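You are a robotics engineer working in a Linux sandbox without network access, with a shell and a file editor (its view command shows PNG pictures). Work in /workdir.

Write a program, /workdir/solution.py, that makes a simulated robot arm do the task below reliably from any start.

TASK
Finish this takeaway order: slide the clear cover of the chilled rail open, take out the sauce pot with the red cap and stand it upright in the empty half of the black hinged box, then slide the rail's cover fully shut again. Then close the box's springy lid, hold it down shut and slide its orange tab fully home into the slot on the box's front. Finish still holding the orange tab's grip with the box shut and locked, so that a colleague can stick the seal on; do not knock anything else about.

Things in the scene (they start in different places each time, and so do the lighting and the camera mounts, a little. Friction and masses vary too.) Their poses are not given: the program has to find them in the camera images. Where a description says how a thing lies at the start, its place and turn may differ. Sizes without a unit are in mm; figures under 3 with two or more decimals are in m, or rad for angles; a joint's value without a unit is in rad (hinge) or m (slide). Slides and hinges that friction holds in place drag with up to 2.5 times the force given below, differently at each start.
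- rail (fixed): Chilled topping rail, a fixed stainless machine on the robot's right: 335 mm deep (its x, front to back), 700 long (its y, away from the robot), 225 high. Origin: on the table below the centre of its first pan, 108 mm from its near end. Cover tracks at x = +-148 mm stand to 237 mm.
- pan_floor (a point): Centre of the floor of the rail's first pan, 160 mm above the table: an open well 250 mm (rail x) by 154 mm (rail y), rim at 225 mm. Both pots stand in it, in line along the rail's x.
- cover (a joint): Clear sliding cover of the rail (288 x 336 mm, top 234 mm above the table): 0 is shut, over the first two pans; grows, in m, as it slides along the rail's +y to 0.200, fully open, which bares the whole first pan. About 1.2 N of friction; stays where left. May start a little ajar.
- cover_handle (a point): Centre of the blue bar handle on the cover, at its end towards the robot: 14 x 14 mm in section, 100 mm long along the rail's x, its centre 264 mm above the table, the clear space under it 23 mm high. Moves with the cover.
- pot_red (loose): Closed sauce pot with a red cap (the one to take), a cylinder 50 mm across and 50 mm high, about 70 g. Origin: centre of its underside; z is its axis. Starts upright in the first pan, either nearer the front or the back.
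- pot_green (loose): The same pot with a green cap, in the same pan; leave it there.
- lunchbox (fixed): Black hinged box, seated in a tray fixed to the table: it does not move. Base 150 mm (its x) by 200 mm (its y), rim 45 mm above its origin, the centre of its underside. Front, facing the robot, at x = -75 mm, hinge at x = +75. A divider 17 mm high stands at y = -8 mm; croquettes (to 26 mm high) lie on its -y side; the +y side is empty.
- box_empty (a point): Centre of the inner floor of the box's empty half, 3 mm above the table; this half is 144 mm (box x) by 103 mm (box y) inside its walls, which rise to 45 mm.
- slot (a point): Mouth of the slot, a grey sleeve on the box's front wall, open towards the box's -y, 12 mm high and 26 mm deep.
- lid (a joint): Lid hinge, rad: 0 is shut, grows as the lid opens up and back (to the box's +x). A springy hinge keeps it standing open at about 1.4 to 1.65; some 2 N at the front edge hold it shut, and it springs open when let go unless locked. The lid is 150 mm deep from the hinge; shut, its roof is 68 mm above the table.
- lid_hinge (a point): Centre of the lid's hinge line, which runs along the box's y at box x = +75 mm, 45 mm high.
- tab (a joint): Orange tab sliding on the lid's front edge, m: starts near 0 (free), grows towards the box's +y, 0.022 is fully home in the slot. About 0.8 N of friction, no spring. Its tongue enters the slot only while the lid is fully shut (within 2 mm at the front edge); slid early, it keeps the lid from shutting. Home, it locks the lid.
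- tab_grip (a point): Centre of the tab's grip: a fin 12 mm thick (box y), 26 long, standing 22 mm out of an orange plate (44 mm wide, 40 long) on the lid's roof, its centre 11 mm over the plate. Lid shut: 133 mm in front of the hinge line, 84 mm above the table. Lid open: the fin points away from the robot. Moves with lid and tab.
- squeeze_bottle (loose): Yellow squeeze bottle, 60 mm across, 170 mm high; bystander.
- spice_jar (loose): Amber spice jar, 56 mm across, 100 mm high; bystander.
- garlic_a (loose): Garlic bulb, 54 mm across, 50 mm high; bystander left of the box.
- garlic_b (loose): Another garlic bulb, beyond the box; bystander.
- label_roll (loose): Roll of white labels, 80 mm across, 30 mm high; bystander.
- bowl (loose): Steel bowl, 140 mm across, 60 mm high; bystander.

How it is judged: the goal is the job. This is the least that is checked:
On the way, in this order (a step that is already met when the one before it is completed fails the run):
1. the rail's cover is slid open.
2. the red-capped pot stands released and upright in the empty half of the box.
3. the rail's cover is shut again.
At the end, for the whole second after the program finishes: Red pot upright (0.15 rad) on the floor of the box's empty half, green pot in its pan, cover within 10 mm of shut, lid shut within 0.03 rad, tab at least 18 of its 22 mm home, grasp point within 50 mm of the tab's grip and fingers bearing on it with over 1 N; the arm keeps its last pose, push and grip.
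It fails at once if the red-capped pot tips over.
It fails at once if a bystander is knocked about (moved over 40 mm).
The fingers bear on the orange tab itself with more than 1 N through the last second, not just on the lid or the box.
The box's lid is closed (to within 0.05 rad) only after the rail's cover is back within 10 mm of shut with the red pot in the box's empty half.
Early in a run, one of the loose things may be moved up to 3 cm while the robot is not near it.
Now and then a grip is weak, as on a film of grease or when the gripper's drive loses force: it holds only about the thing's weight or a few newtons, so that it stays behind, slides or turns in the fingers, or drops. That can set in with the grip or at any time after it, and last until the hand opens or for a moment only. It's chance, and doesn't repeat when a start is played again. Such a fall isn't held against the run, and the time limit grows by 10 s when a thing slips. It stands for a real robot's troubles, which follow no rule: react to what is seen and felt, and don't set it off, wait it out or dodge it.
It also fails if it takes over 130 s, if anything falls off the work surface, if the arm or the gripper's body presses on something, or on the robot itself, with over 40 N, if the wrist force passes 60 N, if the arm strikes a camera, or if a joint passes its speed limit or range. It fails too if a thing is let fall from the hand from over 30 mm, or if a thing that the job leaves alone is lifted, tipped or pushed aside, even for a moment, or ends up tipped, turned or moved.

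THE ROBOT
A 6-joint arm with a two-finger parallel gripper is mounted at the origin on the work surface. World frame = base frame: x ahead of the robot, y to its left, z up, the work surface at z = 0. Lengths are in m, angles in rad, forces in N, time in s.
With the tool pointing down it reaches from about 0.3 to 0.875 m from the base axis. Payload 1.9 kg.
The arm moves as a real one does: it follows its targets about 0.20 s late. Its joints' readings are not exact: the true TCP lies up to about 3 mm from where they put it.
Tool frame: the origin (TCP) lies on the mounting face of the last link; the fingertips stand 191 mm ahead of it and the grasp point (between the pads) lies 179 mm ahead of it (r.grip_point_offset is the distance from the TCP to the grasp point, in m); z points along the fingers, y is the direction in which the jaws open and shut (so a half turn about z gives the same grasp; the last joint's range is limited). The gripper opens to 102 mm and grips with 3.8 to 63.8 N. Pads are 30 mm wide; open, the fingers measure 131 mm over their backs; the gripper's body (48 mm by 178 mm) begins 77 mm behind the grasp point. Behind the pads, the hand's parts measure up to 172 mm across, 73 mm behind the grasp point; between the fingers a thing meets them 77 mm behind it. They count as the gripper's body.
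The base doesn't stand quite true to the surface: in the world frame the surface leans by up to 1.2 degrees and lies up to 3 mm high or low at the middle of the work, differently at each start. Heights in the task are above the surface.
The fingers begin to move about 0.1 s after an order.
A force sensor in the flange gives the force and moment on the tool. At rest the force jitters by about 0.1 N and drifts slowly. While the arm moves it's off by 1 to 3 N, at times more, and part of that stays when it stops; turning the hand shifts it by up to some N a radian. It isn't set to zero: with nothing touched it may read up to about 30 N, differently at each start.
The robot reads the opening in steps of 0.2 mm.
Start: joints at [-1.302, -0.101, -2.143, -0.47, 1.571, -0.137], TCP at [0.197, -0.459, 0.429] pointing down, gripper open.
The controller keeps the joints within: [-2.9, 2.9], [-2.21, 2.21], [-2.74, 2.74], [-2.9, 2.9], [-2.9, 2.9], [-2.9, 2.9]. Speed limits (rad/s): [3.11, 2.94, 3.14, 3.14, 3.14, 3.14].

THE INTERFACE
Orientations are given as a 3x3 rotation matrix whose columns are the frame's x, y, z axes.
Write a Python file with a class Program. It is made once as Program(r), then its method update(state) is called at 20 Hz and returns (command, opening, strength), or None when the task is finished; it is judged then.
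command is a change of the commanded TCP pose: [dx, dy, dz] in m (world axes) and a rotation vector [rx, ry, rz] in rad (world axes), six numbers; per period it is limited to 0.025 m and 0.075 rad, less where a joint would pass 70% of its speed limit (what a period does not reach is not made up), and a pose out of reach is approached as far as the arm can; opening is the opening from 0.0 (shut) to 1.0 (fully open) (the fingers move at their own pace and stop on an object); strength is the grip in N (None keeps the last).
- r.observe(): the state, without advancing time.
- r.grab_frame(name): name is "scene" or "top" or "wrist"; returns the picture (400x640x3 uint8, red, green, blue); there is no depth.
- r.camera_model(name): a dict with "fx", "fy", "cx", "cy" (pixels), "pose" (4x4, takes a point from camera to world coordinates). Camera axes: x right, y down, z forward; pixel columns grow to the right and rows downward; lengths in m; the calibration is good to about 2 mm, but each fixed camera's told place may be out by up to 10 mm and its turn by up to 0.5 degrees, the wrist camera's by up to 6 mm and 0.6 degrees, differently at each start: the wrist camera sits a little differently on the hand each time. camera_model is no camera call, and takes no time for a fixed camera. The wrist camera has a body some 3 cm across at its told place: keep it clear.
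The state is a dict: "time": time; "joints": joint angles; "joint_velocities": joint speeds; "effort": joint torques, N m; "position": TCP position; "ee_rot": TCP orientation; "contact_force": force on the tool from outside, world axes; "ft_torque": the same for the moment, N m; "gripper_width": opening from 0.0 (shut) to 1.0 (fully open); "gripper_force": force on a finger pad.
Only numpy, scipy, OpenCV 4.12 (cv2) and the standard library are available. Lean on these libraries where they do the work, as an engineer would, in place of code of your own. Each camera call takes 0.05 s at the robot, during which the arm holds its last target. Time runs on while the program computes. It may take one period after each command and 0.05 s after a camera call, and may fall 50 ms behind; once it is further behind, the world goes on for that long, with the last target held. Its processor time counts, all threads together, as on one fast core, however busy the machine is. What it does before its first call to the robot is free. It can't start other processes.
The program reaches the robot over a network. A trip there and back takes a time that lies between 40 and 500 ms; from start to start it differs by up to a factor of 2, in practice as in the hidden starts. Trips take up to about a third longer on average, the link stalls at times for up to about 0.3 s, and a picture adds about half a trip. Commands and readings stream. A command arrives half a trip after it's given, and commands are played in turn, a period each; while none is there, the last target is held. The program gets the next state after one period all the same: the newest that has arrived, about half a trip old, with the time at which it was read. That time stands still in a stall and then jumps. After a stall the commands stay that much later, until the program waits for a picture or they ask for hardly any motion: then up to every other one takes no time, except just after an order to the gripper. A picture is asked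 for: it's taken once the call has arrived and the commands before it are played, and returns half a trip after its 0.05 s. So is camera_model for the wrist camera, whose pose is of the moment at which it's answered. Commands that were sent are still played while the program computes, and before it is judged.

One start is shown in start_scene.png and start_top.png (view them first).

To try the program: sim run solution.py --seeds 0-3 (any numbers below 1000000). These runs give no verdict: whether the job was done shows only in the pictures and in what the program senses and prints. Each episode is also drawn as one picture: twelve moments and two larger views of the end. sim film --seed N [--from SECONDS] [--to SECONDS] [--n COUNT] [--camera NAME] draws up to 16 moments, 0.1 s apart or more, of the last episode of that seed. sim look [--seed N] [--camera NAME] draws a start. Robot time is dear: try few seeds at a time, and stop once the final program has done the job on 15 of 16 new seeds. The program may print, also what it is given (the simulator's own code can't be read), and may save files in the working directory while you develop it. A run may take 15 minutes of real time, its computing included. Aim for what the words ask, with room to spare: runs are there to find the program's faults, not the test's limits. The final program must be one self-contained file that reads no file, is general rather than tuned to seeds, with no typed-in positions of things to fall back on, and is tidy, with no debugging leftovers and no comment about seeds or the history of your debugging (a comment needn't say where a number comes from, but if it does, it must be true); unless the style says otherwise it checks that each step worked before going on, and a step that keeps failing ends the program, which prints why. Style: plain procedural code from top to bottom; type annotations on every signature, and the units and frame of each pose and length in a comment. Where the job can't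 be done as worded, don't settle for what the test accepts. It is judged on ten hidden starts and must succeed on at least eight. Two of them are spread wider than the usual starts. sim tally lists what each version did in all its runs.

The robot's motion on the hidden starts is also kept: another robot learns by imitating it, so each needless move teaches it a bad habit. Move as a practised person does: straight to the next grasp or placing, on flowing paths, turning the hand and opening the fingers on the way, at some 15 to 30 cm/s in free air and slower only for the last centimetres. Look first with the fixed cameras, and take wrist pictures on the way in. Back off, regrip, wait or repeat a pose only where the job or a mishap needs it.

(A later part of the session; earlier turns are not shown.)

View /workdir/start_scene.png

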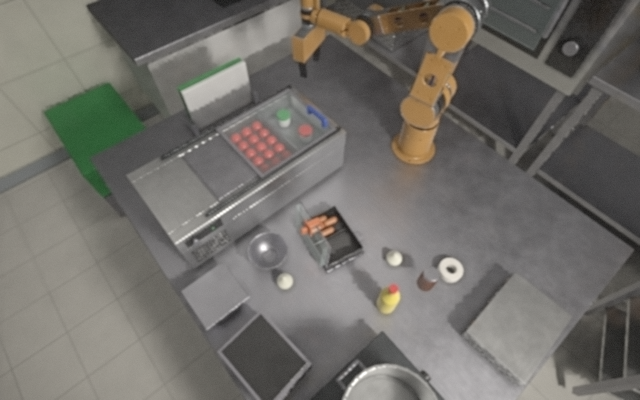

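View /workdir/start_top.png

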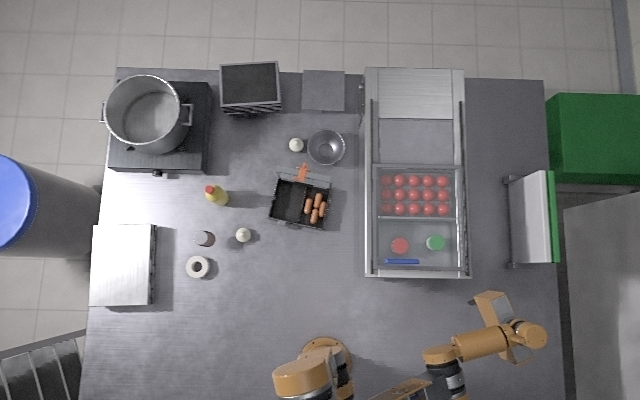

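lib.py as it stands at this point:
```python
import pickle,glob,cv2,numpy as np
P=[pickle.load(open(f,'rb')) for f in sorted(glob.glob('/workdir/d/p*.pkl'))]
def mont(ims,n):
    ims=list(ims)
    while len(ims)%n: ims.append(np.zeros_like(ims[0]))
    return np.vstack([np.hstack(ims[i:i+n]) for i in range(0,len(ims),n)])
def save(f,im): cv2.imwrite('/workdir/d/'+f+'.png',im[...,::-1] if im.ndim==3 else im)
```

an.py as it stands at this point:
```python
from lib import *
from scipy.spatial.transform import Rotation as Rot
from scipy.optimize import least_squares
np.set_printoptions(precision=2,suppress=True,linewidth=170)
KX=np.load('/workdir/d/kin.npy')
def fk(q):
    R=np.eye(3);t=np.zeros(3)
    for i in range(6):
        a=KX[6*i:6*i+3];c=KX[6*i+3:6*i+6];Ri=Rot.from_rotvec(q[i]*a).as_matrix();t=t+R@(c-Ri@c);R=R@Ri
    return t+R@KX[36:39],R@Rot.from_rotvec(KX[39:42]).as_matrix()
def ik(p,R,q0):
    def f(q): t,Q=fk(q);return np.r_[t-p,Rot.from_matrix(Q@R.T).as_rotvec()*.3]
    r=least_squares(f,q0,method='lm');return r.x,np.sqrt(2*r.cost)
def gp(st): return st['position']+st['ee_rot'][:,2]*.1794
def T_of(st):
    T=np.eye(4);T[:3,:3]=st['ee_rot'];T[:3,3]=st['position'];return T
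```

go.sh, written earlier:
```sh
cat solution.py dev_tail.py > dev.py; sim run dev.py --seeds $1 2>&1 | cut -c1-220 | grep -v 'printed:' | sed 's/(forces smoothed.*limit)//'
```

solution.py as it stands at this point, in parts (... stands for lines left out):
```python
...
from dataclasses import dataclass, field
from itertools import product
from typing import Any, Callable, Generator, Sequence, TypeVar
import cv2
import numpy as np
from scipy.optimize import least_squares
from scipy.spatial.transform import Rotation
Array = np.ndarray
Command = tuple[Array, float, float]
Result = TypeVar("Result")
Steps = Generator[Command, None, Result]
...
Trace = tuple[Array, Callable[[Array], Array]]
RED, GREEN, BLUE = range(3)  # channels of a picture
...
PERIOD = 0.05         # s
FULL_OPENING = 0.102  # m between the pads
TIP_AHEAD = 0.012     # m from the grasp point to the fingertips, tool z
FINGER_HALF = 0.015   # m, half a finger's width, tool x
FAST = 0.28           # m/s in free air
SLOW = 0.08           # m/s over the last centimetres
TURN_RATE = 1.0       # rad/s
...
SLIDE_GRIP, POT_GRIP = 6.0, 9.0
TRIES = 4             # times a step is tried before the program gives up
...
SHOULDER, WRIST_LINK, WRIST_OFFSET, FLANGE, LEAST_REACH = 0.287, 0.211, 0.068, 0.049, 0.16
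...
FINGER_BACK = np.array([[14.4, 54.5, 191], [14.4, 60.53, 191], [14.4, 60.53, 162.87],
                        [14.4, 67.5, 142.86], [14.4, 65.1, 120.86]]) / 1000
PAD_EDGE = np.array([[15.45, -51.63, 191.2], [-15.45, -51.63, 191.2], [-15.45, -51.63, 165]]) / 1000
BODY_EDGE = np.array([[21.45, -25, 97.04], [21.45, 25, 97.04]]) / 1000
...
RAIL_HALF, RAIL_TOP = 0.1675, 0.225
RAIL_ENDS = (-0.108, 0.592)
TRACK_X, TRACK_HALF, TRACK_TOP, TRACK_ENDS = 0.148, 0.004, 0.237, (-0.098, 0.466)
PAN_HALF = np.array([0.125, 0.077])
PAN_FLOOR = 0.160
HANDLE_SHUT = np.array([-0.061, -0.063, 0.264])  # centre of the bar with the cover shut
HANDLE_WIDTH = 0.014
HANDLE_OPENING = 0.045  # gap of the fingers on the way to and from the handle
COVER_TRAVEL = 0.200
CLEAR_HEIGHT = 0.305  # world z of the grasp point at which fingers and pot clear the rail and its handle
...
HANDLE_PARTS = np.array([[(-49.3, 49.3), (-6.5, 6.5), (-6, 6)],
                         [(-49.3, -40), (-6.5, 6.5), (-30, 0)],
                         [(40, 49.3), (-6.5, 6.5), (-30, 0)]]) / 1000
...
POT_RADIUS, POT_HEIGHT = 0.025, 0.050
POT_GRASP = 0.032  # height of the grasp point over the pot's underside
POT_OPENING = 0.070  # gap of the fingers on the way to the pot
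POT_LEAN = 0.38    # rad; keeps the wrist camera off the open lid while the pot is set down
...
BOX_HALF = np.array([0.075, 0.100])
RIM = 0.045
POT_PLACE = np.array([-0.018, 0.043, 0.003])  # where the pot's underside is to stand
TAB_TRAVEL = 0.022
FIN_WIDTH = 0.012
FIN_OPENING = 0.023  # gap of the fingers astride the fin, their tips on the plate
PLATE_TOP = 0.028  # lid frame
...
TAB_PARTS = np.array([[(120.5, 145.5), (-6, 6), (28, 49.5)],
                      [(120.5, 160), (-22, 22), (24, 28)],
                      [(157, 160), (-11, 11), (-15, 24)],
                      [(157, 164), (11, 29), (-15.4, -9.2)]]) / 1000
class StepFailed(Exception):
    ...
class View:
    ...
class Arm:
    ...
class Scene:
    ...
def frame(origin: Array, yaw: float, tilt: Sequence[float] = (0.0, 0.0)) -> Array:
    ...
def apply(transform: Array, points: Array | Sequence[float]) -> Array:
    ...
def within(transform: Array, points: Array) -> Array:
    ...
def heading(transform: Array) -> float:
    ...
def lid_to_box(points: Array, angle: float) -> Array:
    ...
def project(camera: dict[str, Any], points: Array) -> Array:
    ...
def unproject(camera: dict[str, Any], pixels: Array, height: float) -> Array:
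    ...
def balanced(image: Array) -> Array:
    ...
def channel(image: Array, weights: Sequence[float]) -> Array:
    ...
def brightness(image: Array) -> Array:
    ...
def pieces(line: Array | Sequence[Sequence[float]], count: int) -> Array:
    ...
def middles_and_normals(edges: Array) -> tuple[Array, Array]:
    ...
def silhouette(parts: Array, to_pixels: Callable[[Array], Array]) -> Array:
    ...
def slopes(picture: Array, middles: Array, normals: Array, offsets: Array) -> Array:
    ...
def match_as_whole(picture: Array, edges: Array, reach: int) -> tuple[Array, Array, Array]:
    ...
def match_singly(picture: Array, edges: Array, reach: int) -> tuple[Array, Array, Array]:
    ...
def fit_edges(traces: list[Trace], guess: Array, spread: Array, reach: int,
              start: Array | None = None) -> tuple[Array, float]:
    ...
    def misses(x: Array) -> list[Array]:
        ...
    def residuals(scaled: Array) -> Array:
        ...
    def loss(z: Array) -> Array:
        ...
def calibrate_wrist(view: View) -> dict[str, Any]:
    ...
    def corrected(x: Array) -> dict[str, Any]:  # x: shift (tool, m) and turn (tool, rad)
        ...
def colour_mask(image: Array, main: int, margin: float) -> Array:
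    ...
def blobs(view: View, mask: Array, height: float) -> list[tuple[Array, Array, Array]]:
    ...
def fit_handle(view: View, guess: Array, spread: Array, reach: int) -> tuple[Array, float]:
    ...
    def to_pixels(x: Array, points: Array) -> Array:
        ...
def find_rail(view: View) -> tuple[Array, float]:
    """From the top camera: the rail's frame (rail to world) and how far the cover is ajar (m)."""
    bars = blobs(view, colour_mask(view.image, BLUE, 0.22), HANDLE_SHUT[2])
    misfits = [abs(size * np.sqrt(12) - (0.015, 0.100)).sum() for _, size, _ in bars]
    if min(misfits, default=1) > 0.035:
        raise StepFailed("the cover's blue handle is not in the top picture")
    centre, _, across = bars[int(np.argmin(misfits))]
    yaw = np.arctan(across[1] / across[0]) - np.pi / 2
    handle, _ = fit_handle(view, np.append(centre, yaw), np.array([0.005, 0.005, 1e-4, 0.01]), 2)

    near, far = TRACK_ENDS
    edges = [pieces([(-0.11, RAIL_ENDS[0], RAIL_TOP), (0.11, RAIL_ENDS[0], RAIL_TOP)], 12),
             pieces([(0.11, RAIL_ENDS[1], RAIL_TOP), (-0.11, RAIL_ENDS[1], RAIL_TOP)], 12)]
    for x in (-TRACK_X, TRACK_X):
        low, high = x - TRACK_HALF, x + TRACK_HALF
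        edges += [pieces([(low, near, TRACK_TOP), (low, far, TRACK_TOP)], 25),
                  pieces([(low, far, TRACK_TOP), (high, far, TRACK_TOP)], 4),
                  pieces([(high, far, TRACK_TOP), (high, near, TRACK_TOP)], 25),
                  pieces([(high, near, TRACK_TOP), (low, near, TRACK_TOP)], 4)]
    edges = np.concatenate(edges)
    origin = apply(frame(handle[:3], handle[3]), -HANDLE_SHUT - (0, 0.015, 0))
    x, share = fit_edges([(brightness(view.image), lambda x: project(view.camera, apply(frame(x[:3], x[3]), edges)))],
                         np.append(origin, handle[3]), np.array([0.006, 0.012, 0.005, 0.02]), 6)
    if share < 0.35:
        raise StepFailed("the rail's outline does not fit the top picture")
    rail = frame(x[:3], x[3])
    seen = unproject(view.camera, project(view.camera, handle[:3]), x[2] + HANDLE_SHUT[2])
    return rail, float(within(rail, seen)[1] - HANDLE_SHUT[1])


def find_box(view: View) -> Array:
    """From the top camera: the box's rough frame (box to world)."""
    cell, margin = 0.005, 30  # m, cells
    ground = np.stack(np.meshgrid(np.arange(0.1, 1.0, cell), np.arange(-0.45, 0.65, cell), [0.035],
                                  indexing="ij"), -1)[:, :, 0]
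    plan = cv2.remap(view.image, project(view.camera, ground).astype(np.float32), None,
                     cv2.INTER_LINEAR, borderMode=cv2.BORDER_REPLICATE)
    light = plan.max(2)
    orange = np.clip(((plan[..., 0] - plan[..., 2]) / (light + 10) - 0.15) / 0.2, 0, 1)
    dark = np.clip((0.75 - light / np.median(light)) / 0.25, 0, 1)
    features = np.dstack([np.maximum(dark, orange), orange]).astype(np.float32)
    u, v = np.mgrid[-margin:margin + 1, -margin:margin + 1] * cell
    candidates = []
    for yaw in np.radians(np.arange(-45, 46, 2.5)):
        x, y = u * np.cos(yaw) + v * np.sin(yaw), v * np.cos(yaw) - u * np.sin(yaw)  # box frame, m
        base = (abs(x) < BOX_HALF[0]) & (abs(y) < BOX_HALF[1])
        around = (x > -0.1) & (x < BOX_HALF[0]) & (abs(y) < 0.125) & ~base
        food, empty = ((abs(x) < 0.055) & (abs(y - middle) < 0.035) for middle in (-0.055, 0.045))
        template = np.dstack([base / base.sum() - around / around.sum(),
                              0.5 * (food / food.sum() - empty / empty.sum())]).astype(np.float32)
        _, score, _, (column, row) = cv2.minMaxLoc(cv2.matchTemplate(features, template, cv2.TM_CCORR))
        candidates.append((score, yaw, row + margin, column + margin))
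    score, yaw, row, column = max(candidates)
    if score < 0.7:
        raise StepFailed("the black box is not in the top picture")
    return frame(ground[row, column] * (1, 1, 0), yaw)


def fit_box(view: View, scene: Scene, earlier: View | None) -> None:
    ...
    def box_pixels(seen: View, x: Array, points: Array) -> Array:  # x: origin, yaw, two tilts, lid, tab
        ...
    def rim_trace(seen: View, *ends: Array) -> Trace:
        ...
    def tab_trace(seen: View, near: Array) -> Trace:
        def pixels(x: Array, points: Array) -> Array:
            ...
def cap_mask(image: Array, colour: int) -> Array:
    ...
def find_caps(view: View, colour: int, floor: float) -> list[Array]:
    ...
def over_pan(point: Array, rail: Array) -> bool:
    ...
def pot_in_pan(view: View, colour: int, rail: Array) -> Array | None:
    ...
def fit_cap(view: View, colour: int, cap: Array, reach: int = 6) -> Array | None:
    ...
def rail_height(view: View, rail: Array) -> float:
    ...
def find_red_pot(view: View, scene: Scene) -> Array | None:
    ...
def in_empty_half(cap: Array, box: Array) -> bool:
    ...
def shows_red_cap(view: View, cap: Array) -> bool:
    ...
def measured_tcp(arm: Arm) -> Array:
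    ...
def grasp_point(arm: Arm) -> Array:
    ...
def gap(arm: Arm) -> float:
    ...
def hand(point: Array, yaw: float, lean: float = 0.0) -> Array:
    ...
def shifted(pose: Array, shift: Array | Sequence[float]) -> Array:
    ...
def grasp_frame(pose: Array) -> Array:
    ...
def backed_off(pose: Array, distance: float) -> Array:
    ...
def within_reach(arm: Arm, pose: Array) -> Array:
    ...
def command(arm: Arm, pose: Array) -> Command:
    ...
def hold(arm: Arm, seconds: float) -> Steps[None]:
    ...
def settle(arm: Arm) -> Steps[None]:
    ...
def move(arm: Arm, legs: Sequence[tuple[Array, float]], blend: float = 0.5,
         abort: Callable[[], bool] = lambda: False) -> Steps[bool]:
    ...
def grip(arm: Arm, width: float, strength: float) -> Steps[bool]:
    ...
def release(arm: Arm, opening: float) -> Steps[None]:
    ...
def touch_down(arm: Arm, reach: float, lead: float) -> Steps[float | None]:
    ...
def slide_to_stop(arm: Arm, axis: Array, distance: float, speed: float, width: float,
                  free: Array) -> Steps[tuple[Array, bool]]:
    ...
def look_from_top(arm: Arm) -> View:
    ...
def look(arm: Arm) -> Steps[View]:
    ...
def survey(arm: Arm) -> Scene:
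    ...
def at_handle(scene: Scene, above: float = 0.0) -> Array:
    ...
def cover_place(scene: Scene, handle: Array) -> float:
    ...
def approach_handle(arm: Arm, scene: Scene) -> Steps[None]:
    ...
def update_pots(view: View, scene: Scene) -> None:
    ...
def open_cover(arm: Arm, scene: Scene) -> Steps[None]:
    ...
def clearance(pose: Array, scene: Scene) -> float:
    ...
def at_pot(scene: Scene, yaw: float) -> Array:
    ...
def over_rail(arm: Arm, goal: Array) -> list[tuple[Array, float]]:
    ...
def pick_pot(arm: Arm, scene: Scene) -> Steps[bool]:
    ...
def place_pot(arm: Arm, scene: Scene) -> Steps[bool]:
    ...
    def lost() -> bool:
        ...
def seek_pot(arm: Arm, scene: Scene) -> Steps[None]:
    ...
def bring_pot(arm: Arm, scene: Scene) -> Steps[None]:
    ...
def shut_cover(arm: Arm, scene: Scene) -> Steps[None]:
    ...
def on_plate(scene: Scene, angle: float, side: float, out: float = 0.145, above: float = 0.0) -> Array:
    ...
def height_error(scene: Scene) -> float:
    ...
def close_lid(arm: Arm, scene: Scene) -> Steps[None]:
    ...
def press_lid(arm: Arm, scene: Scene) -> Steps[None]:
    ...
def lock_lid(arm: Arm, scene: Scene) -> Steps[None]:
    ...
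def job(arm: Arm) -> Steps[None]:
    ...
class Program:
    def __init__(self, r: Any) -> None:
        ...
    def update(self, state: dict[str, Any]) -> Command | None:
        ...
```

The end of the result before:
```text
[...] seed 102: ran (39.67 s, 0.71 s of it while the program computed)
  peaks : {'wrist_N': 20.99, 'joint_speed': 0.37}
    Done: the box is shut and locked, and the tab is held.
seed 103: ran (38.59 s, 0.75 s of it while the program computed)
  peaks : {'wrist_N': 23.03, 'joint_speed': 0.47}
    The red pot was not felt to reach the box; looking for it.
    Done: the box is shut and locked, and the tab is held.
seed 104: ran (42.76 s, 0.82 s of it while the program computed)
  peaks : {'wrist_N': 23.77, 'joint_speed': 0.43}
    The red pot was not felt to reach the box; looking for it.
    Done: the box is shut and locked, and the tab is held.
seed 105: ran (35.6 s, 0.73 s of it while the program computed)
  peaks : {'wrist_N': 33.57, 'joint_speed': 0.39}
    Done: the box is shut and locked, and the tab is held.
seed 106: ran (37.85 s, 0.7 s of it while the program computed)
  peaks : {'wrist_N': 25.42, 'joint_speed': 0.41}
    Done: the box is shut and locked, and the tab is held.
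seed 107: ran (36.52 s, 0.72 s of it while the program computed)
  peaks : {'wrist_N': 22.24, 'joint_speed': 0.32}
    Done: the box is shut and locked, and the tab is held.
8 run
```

```bash
cd /workdir; python3 -c "
from lib import *
import os
F=[sorted(glob.glob('pics/film_*_%d.png'%s),key=os.path.getmtime)[-1] for s in range(100,108)]
save('a',mont([cv2.resize(cv2.imread(f)[675:,:,::-1],None,fx=.8,fy=.8) for f in F],2))"; sim film --seed 103 --from 14 --to 22 --n 16 --camera wrist;  sim film --seed 104 --from 15 --to 24 --n 16 --camera wrist; bash go.sh 103-104 | grep -v drawn
```

View /workdir/d/a.png

```text
picture: /workdir/pics/part_2_103.png
picture: /workdir/pics/part_3_104.png
seed 103: ran (34.98 s, 0.78 s of it while the program computed)
  peaks : {'wrist_N': 24.58, 'joint_speed': 0.41}
    d/r1799219971_32391.pkl
     cap 0 [ 402.1 -286.4  207.4] dz 6.5 1.0
     cap 1 [ 416.4 -394.6  207.6] dz 6.6 0.73
     cover 1.5 -> 197.2 gap 14.0 [1.0, 1.0, 1.0, 0.89, 1.0, 0.73, 0.88]
     cap 0 [ 401.3 -286.   206.2] dz -1.3 1.0
     pick True [-49.9 -10.9 208.7] yaw -0.00 clr 14.1 gap 49.9
     box [490.1 176.8  -3.6] [ 1.  -1.1] yaw -0.144 lid 1.598 tab 2.6 [0.91, 0.85, 0.82, 0.84]
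     cap 0 [436.7 207.5 296.5] dz -0.2 0.96
     touch -1.0 rel. start; 1.1s t=15.6
     stop 0.7 past expected True gap 19.2 F 11.6
     box [486.7 177.3  -3.4] [ 0.8 -4.1] yaw -0.140 lid 1.620 tab 2.4 [0.69, 0.91, 0.74, 0.74]
     touch -2.5 rel. start; 1.6s t=28.6
     stop 1.6 past expected True gap 12.1 F 19.6
     end gap 12.1 gf 15.0 [  1.7 -10.8   0.5]
    Done: the box is shut and locked, and the tab is held.
seed 104: ran (38.58 s, 0.74 s of it while the program computed)
  peaks : {'wrist_N': 20.55, 'joint_speed': 0.41}
    d/r1799219971_34258.pkl
     cap 0 [ 429.4 -247.7  207.9] dz 16.4 1.0
     cap 1 [ 423.2 -364.4  208.3] dz 16.8 0.92
     cover 8.8 -> 196.8 gap 14.0 [1.0, 1.0, 1.0, 0.92, 1.0, 0.92, 0.85]
     cap 0 [ 428.1 -247.9  208.1] dz 0.1 1.0
     pick True [-59.9   4.5 210.1] yaw 0.00 clr 20.5 gap 49.9
     box [538.7  65.2  -0.6] [ 2.8 -3.6] yaw -0.072 lid 1.581 tab 0.8 [0.98, 0.99, 0.92, 0.9]
     cap 0 [464.5  76.7 296.2] dz -0.5 1.0
     touch -0.7 rel. start; 1.6s t=17.0
     stop -0.4 past expected True gap 19.7 F 11.4
     box [534.5  65.3  -1.3] [ 6.5 -6.8] yaw -0.068 lid 1.609 tab 0.5 [0.8, 0.91, 0.81, 0.81]
     touch -2.2 rel. start; 2.4s t=31.1
     stop 0.9 past expected True gap 12.3 F 17.2
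     end gap 12.3 gf 6.9 [ 6.4 -8.3 -5.1]
    Done: the box is shut and locked, and the tab is held.
2 run
```

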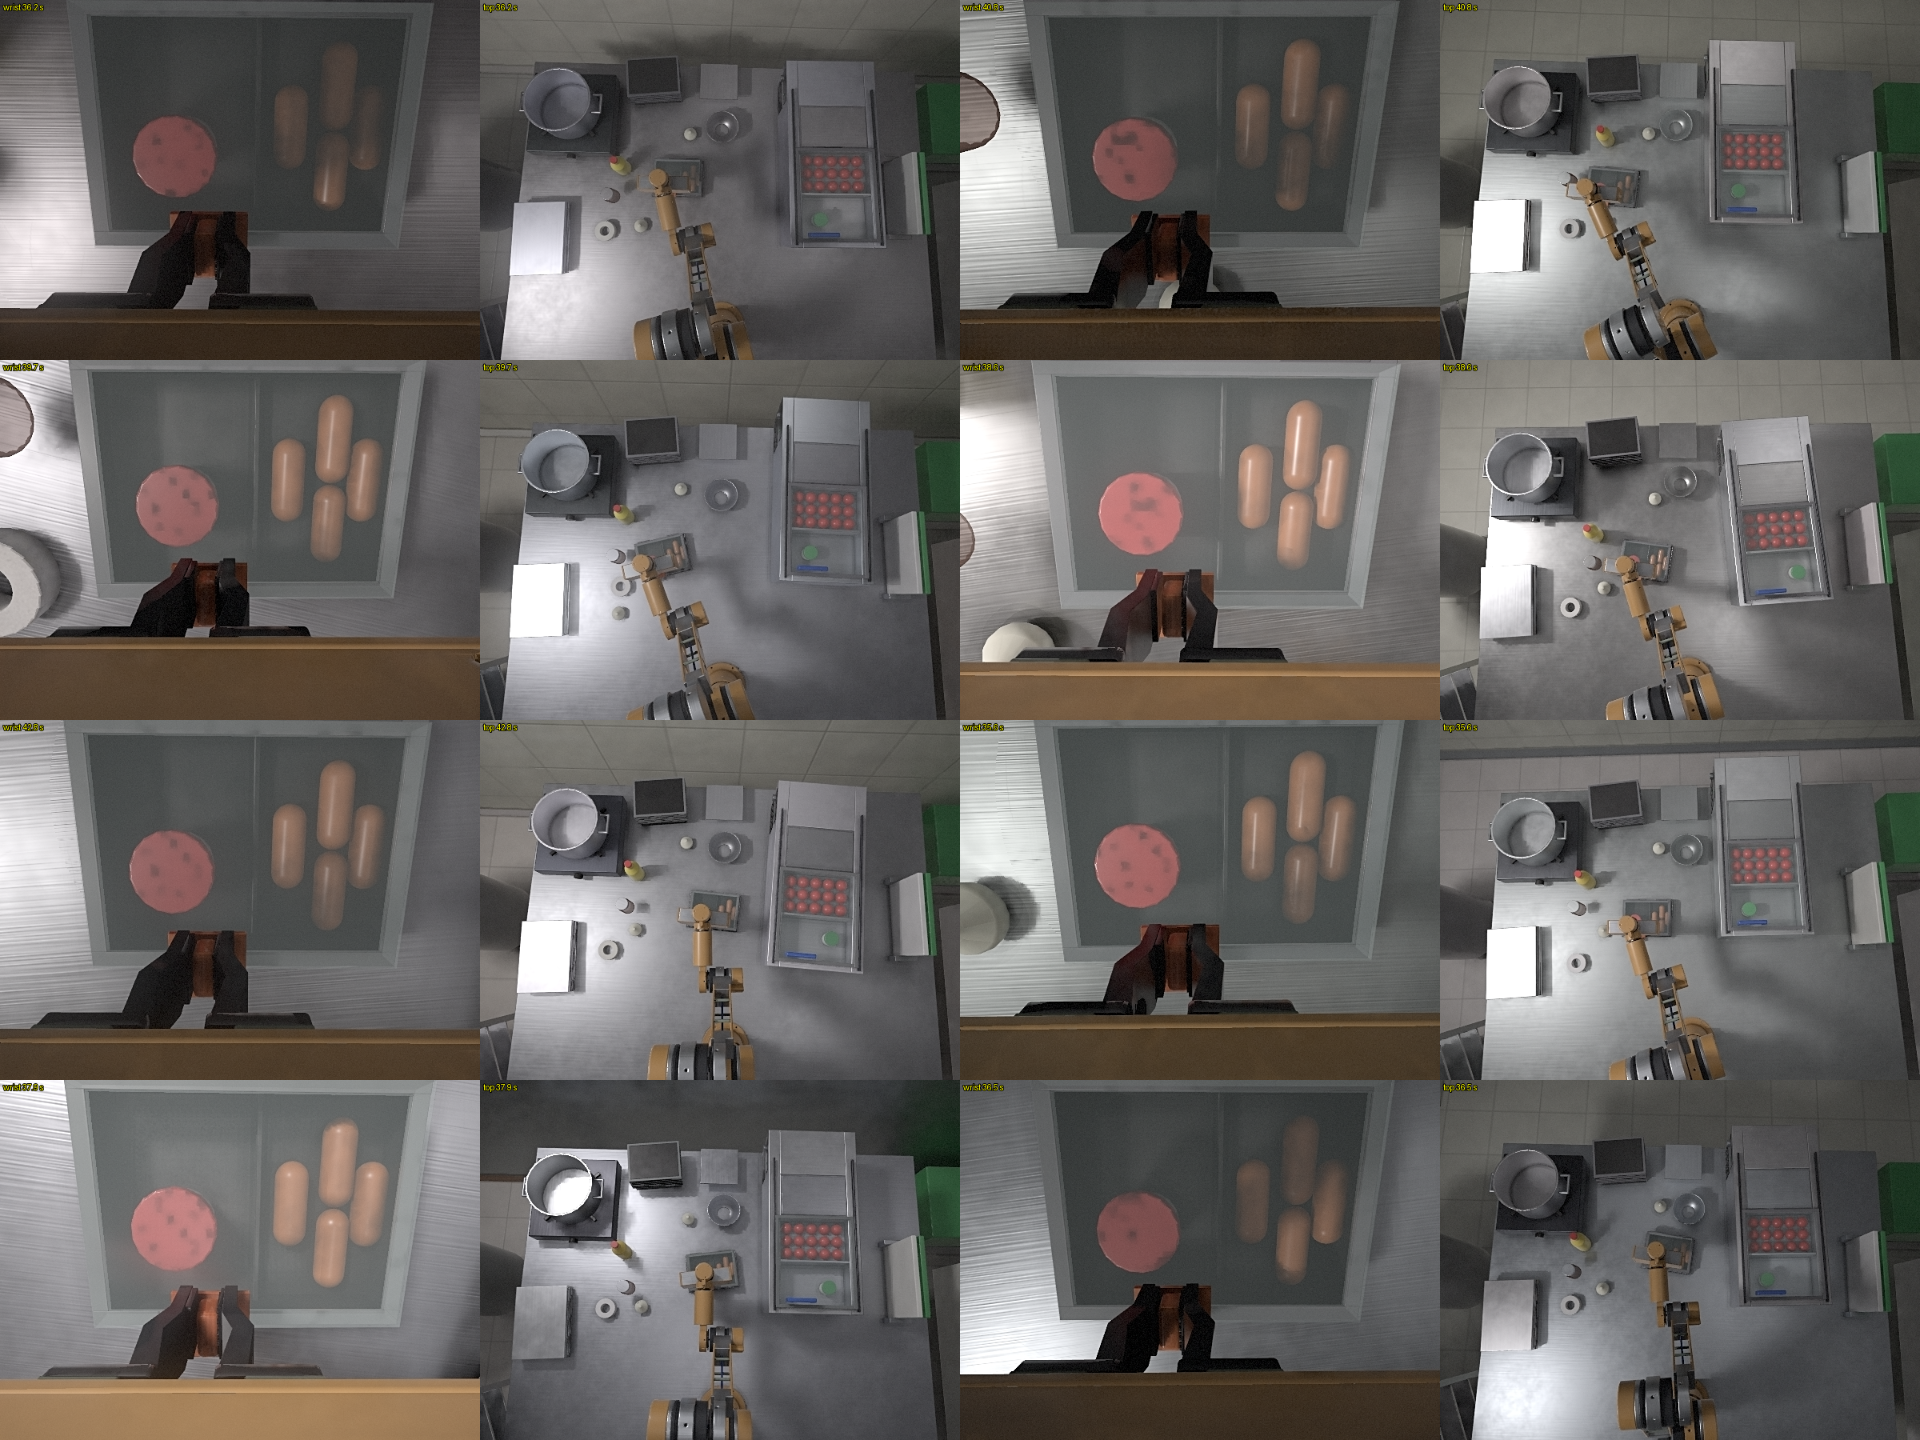

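View /workdir/pics/part_2_103.png

View /workdir/pics/part_3_104.png

```bash
cd /workdir; sim run solution.py --seeds 108-115 | grep -v -e printed: -e drawn | sed 's/(forces smoothed.*limit)//'; python3 -c "
from lib import *
import os
F=[sorted(glob.glob('pics/film_*_%d.png'%s),key=os.path.getmtime)[-1] for s in range(108,116)]
save('a',mont([cv2.resize(cv2.imread(f)[675:,:,::-1],None,fx=.8,fy=.8) for f in F],2))"
```

View /workdir/d/a.png

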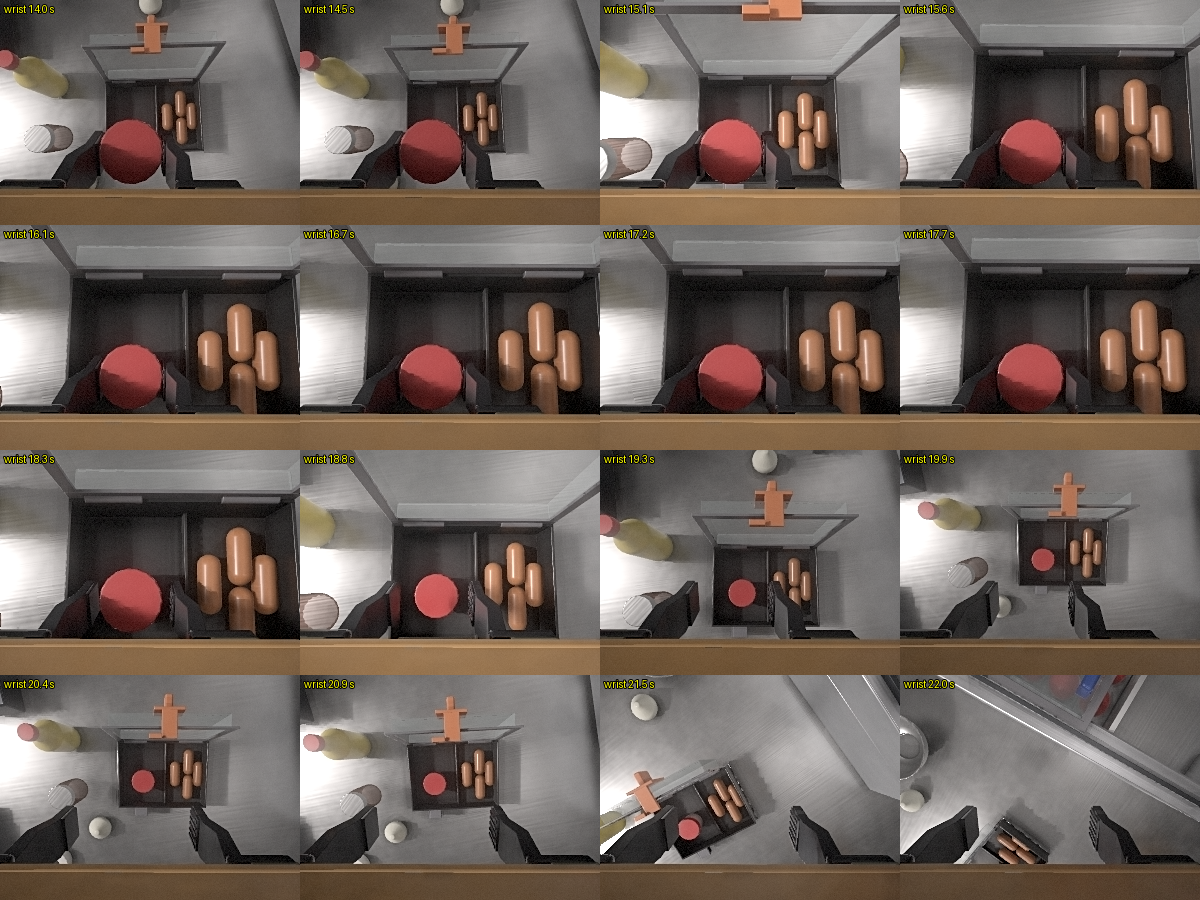

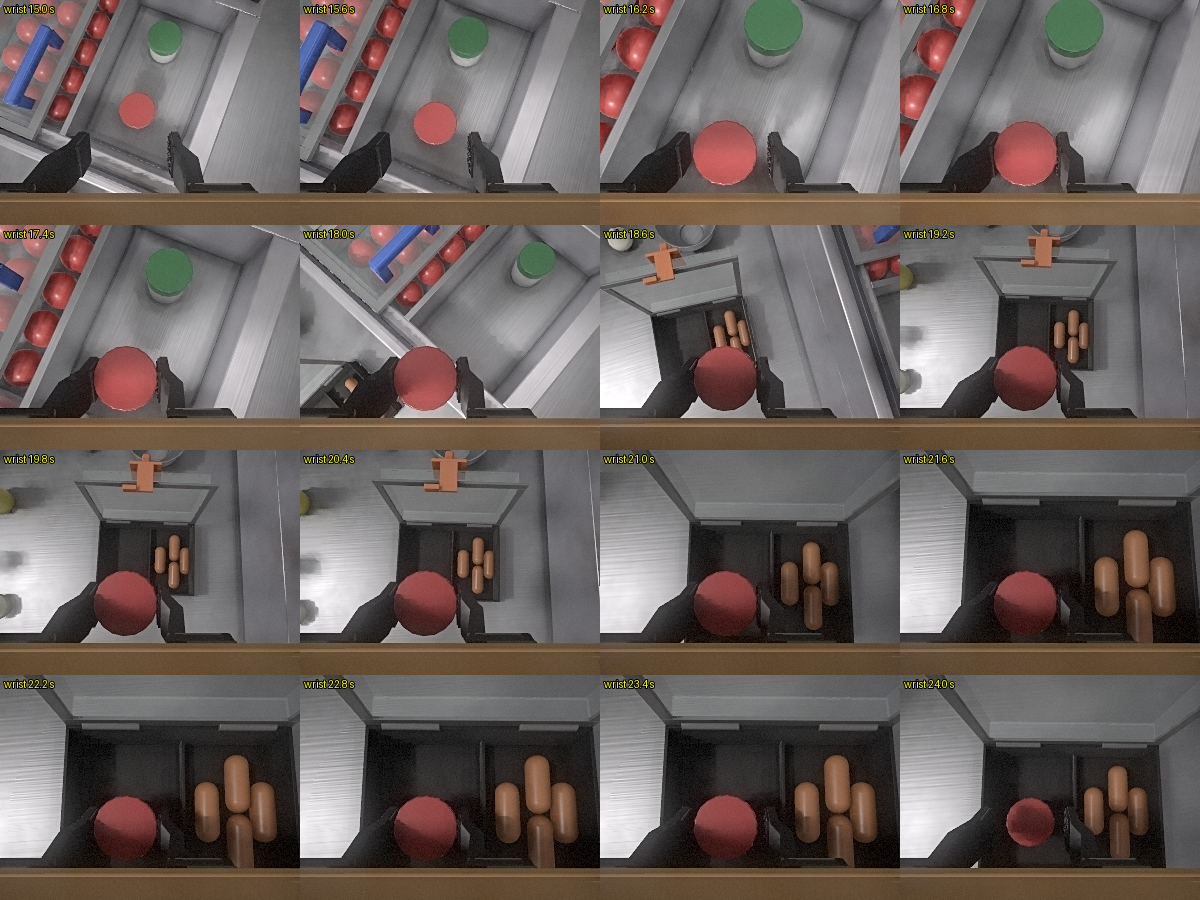

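```text
seed 108: ran (38.28 s, 0.77 s of it while the program computed)
  peaks : {'wrist_N': 29.19, 'joint_speed': 0.34}
    Done: the box is shut and locked, and the tab is held.
seed 109: ran (39.93 s, 0.72 s of it while the program computed)
  peaks : {'wrist_N': 24.35, 'joint_speed': 0.34}
    Done: the box is shut and locked, and the tab is held.
seed 110: ran (35.38 s, 0.73 s of it while the program computed)
  peaks : {'wrist_N': 21.93, 'joint_speed': 0.49}
    Done: the box is shut and locked, and the tab is held.
seed 111: ran (37.68 s, 0.75 s of it while the program computed)
  peaks : {'wrist_N': 17.87, 'joint_speed': 0.37}
    Done: the box is shut and locked, and the tab is held.
seed 112: ran (36.69 s, 0.73 s of it while the program computed)
  peaks : {'wrist_N': 21.07, 'joint_speed': 0.36}
    Done: the box is shut and locked, and the tab is held.
seed 113: ran (39.68 s, 0.73 s of it while the program computed)
  peaks : {'wrist_N': 26.21, 'joint_speed': 0.4}
    Done: the box is shut and locked, and the tab is held.
seed 114: ran (40.73 s, 0.86 s of it while the program computed)
  peaks : {'wrist_N': 23.03, 'joint_speed': 0.4}
    The red pot was not felt to reach the box; looking for it.
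    Done: the box is shut and locked, and the tab is held.
seed 115: ran (2.92 s, 0.18 s of it while the program computed)
  peaks : {'wrist_N': 0.02, 'joint_speed': 0.0}
    Stopped: the black box is not in the top picture.
8 run
Traceback (most recent call last):
  File "<string>", line 4, in <module>
    F=[sorted(glob.glob('pics/film_*_%d.png'%s),key=os.path.getmtime)[-1] for s in range(108,116)]
       ~~~~~~~~~~~~~~~~~~~~~~~~~~~~~~~~~~~~~~~~~~~~~~~~~~~~~~~~~~~~~~^^^^
IndexError: list index out of range
```

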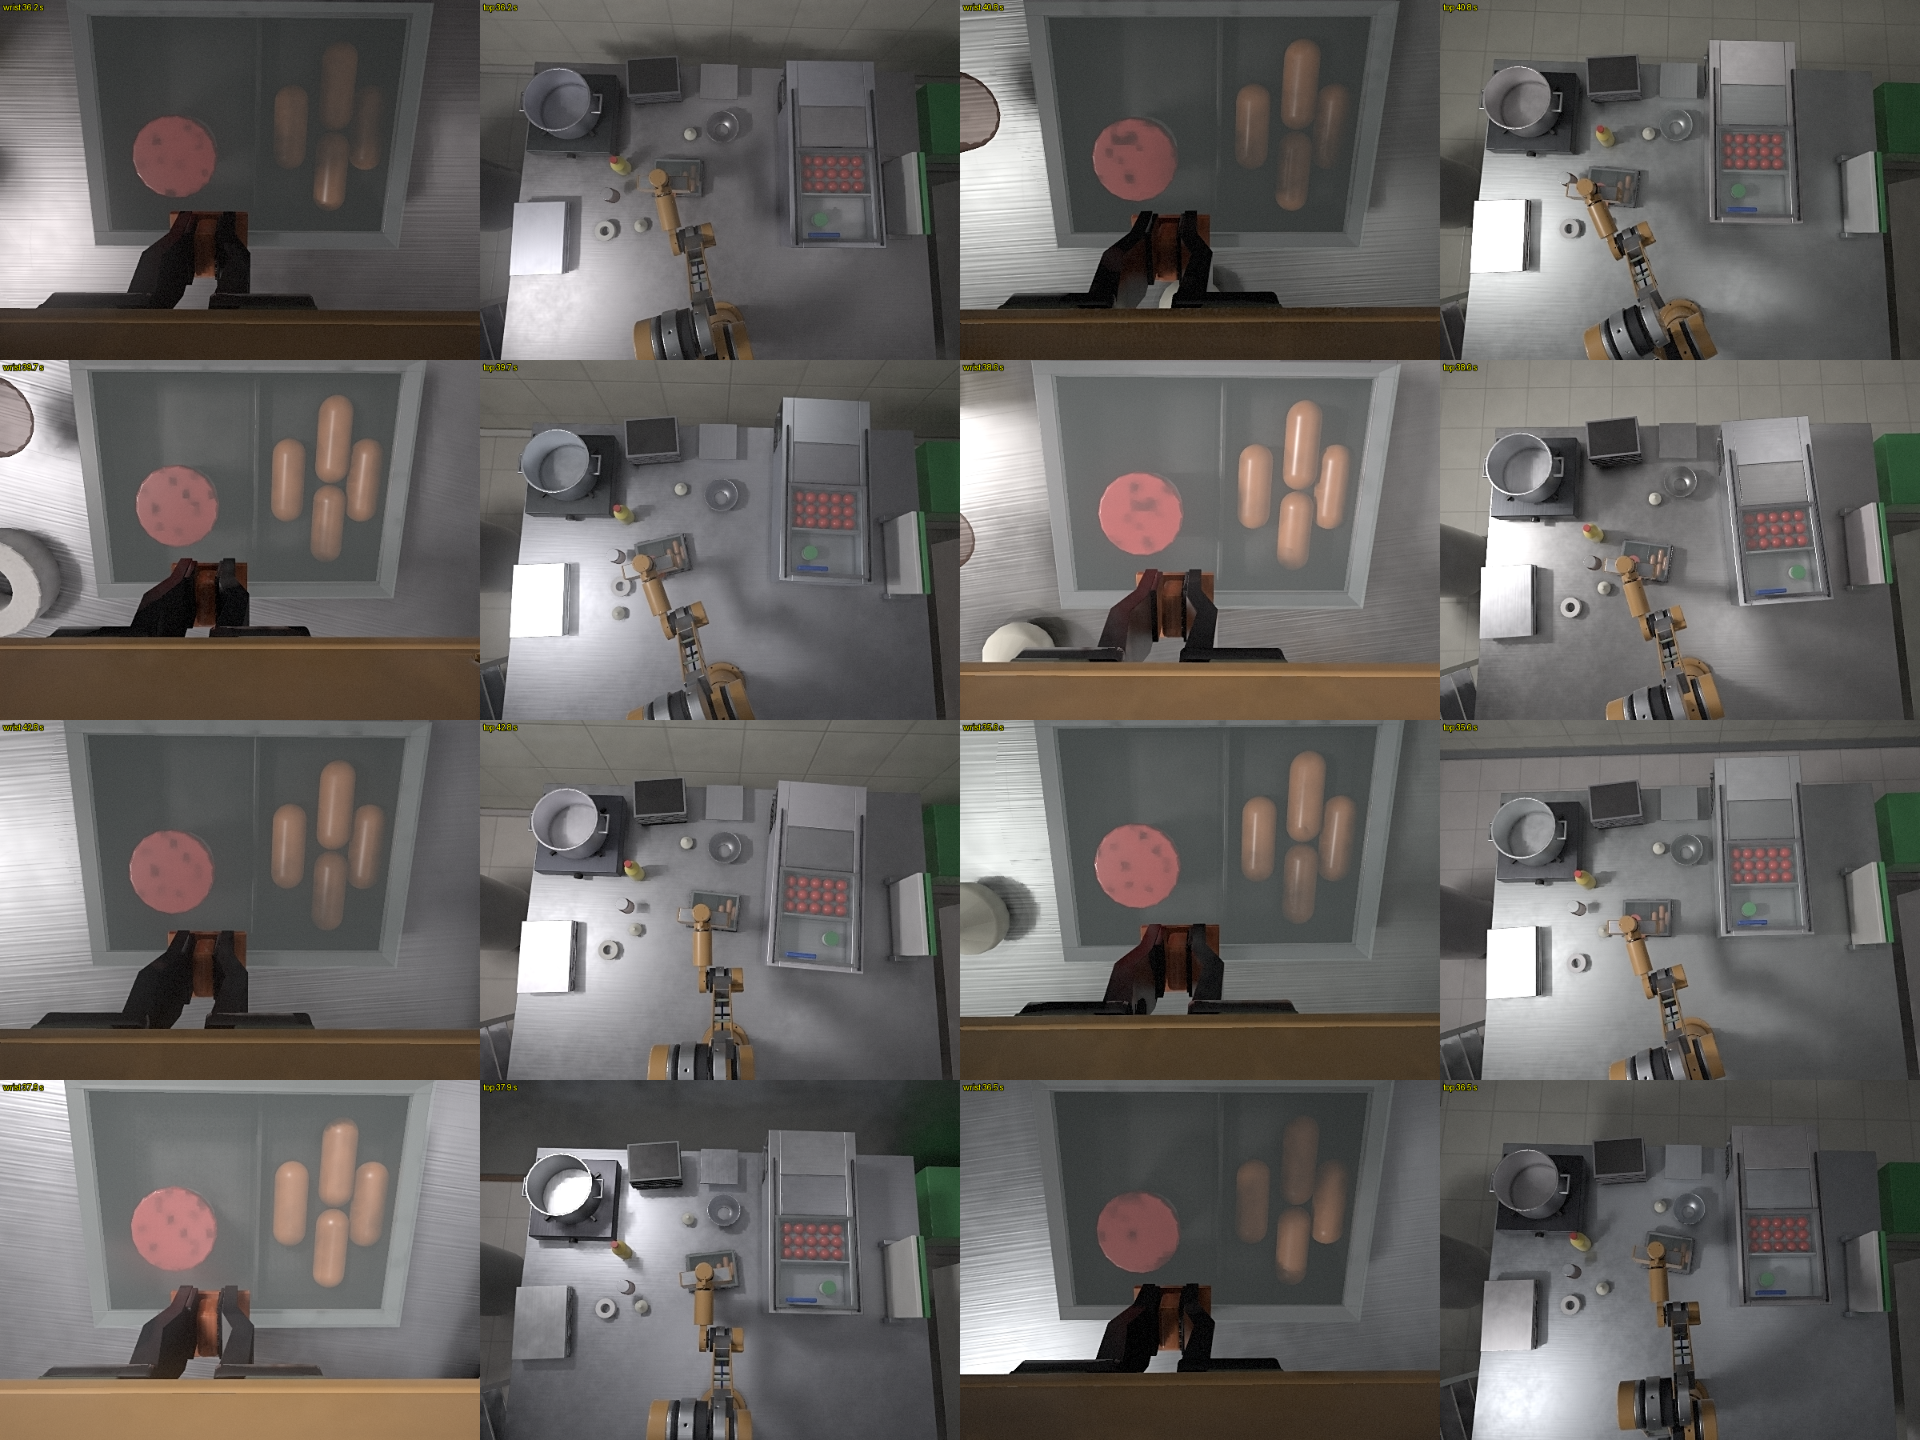

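```bash
cd /workdir; mkdir -p looks; for i in 115 $(seq 200 279); do f=$(sim look --seed $i --camera top | awk '{print $2}'); cp $f looks/$i.png; done; ls looks | wc -l; cat > t8.py <<'E'
from an import *
import solution as S,sys
from solution import *
src=open('solution.py').read().replace("    if score < ","    global SC;SC=(score,yaw,ground[row,column])\n    if score < ").replace("    rail = frame(x[:3], x[3])\n","    global SH;SH=share\n    rail = frame(x[:3], x[3])\n")
G={'__name__':'solution'};exec(src,G);cam=P[0]['top'][1];rows=[];ims={}
for f in sorted(glob.glob('looks/*.png')):
    raw=cv2.imread(f)[...,::-1].copy();v=View(balanced(raw),cam);msg=''
    try: G['find_box'](v)
    except Exception as e: msg+=str(e)
    try:
        r,c=G['find_rail'](v);msg+=''.join(' nopot%d'%k for k in (0,1) if pot_in_pan(v,k,r) is None)
    except Exception as e: msg+=str(e);c=0
    sc,yaw,p=G['SC'];rows.append((sc,f,msg,G['SH'],c,p,yaw))
    px=project(cam,apply(frame(p*(1,1,0),yaw),np.array([[-75,100,45],[75,100,45],[75,-100,45],[-75,-100,45]])/1e3))
    im=raw.copy();cv2.polylines(im,[px.round().astype(np.int32)],True,(0,255,0));cv2.putText(im,f[6:9],(185,75),0,.5,(255,255,0));ims[f]=im[60:300,180:510]
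rows.sort(key=lambda r:r[0])
for r in rows[:8]+[r for r in rows[8:] if r[2]]: print('%.2f'%r[0],r[1:3],'%.2f %.3f'%r[3:5])
print('share',sorted(round(r[3],2) for r in rows)[:6],'ajar',np.percentile([r[4]*1e3 for r in rows],[0,5,95,100]),np.min([r[5] for r in rows],0),np.max([r[5] for r in rows],0),min(r[6] for r in rows),max(r[6] for r in rows))
save('a',mont([cv2.resize(ims[r[1]],None,fx=1.5,fy=1.5) for r in (rows[:8]+[r for r in rows[8:] if r[2]])[:16]],4))
save('b',mont([ims[r[1]][30:200,:200] for r in rows],9))
E
OMP_NUM_THREADS=1 python3 t8.py
```

View /workdir/d/a.png

```text
81
0.63 ('looks/115.png', 'the black box is not in the top picture') 0.93 0.026
0.77 ('looks/219.png', '') 0.89 -0.004
0.90 ('looks/221.png', '') 0.91 0.001
0.92 ('looks/245.png', '') 0.87 0.001
0.96 ('looks/220.png', '') 0.94 0.005
0.98 ('looks/250.png', '') 0.85 0.013
1.00 ('looks/212.png', '') 0.88 0.024
1.00 ('looks/234.png', '') 0.84 0.026
1.06 ('looks/260.png', ' nopot1') 0.91 0.024
1.12 ('looks/217.png', ' nopot1') 0.91 0.022
1.20 ('looks/227.png', ' nopot1') 0.89 0.011
1.22 ('looks/228.png', ' nopot0') 0.96 0.020
1.27 ('looks/207.png', ' nopot0 nopot1') 0.94 0.022
share [0.73, 0.74, 0.74, 0.74, 0.76, 0.76] ajar [-3.66  0.9  26.37 27.25] [ 0.38 -0.01  0.04] [0.6  0.28 0.04] -0.30543261909900765 0.3490658503988659
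```

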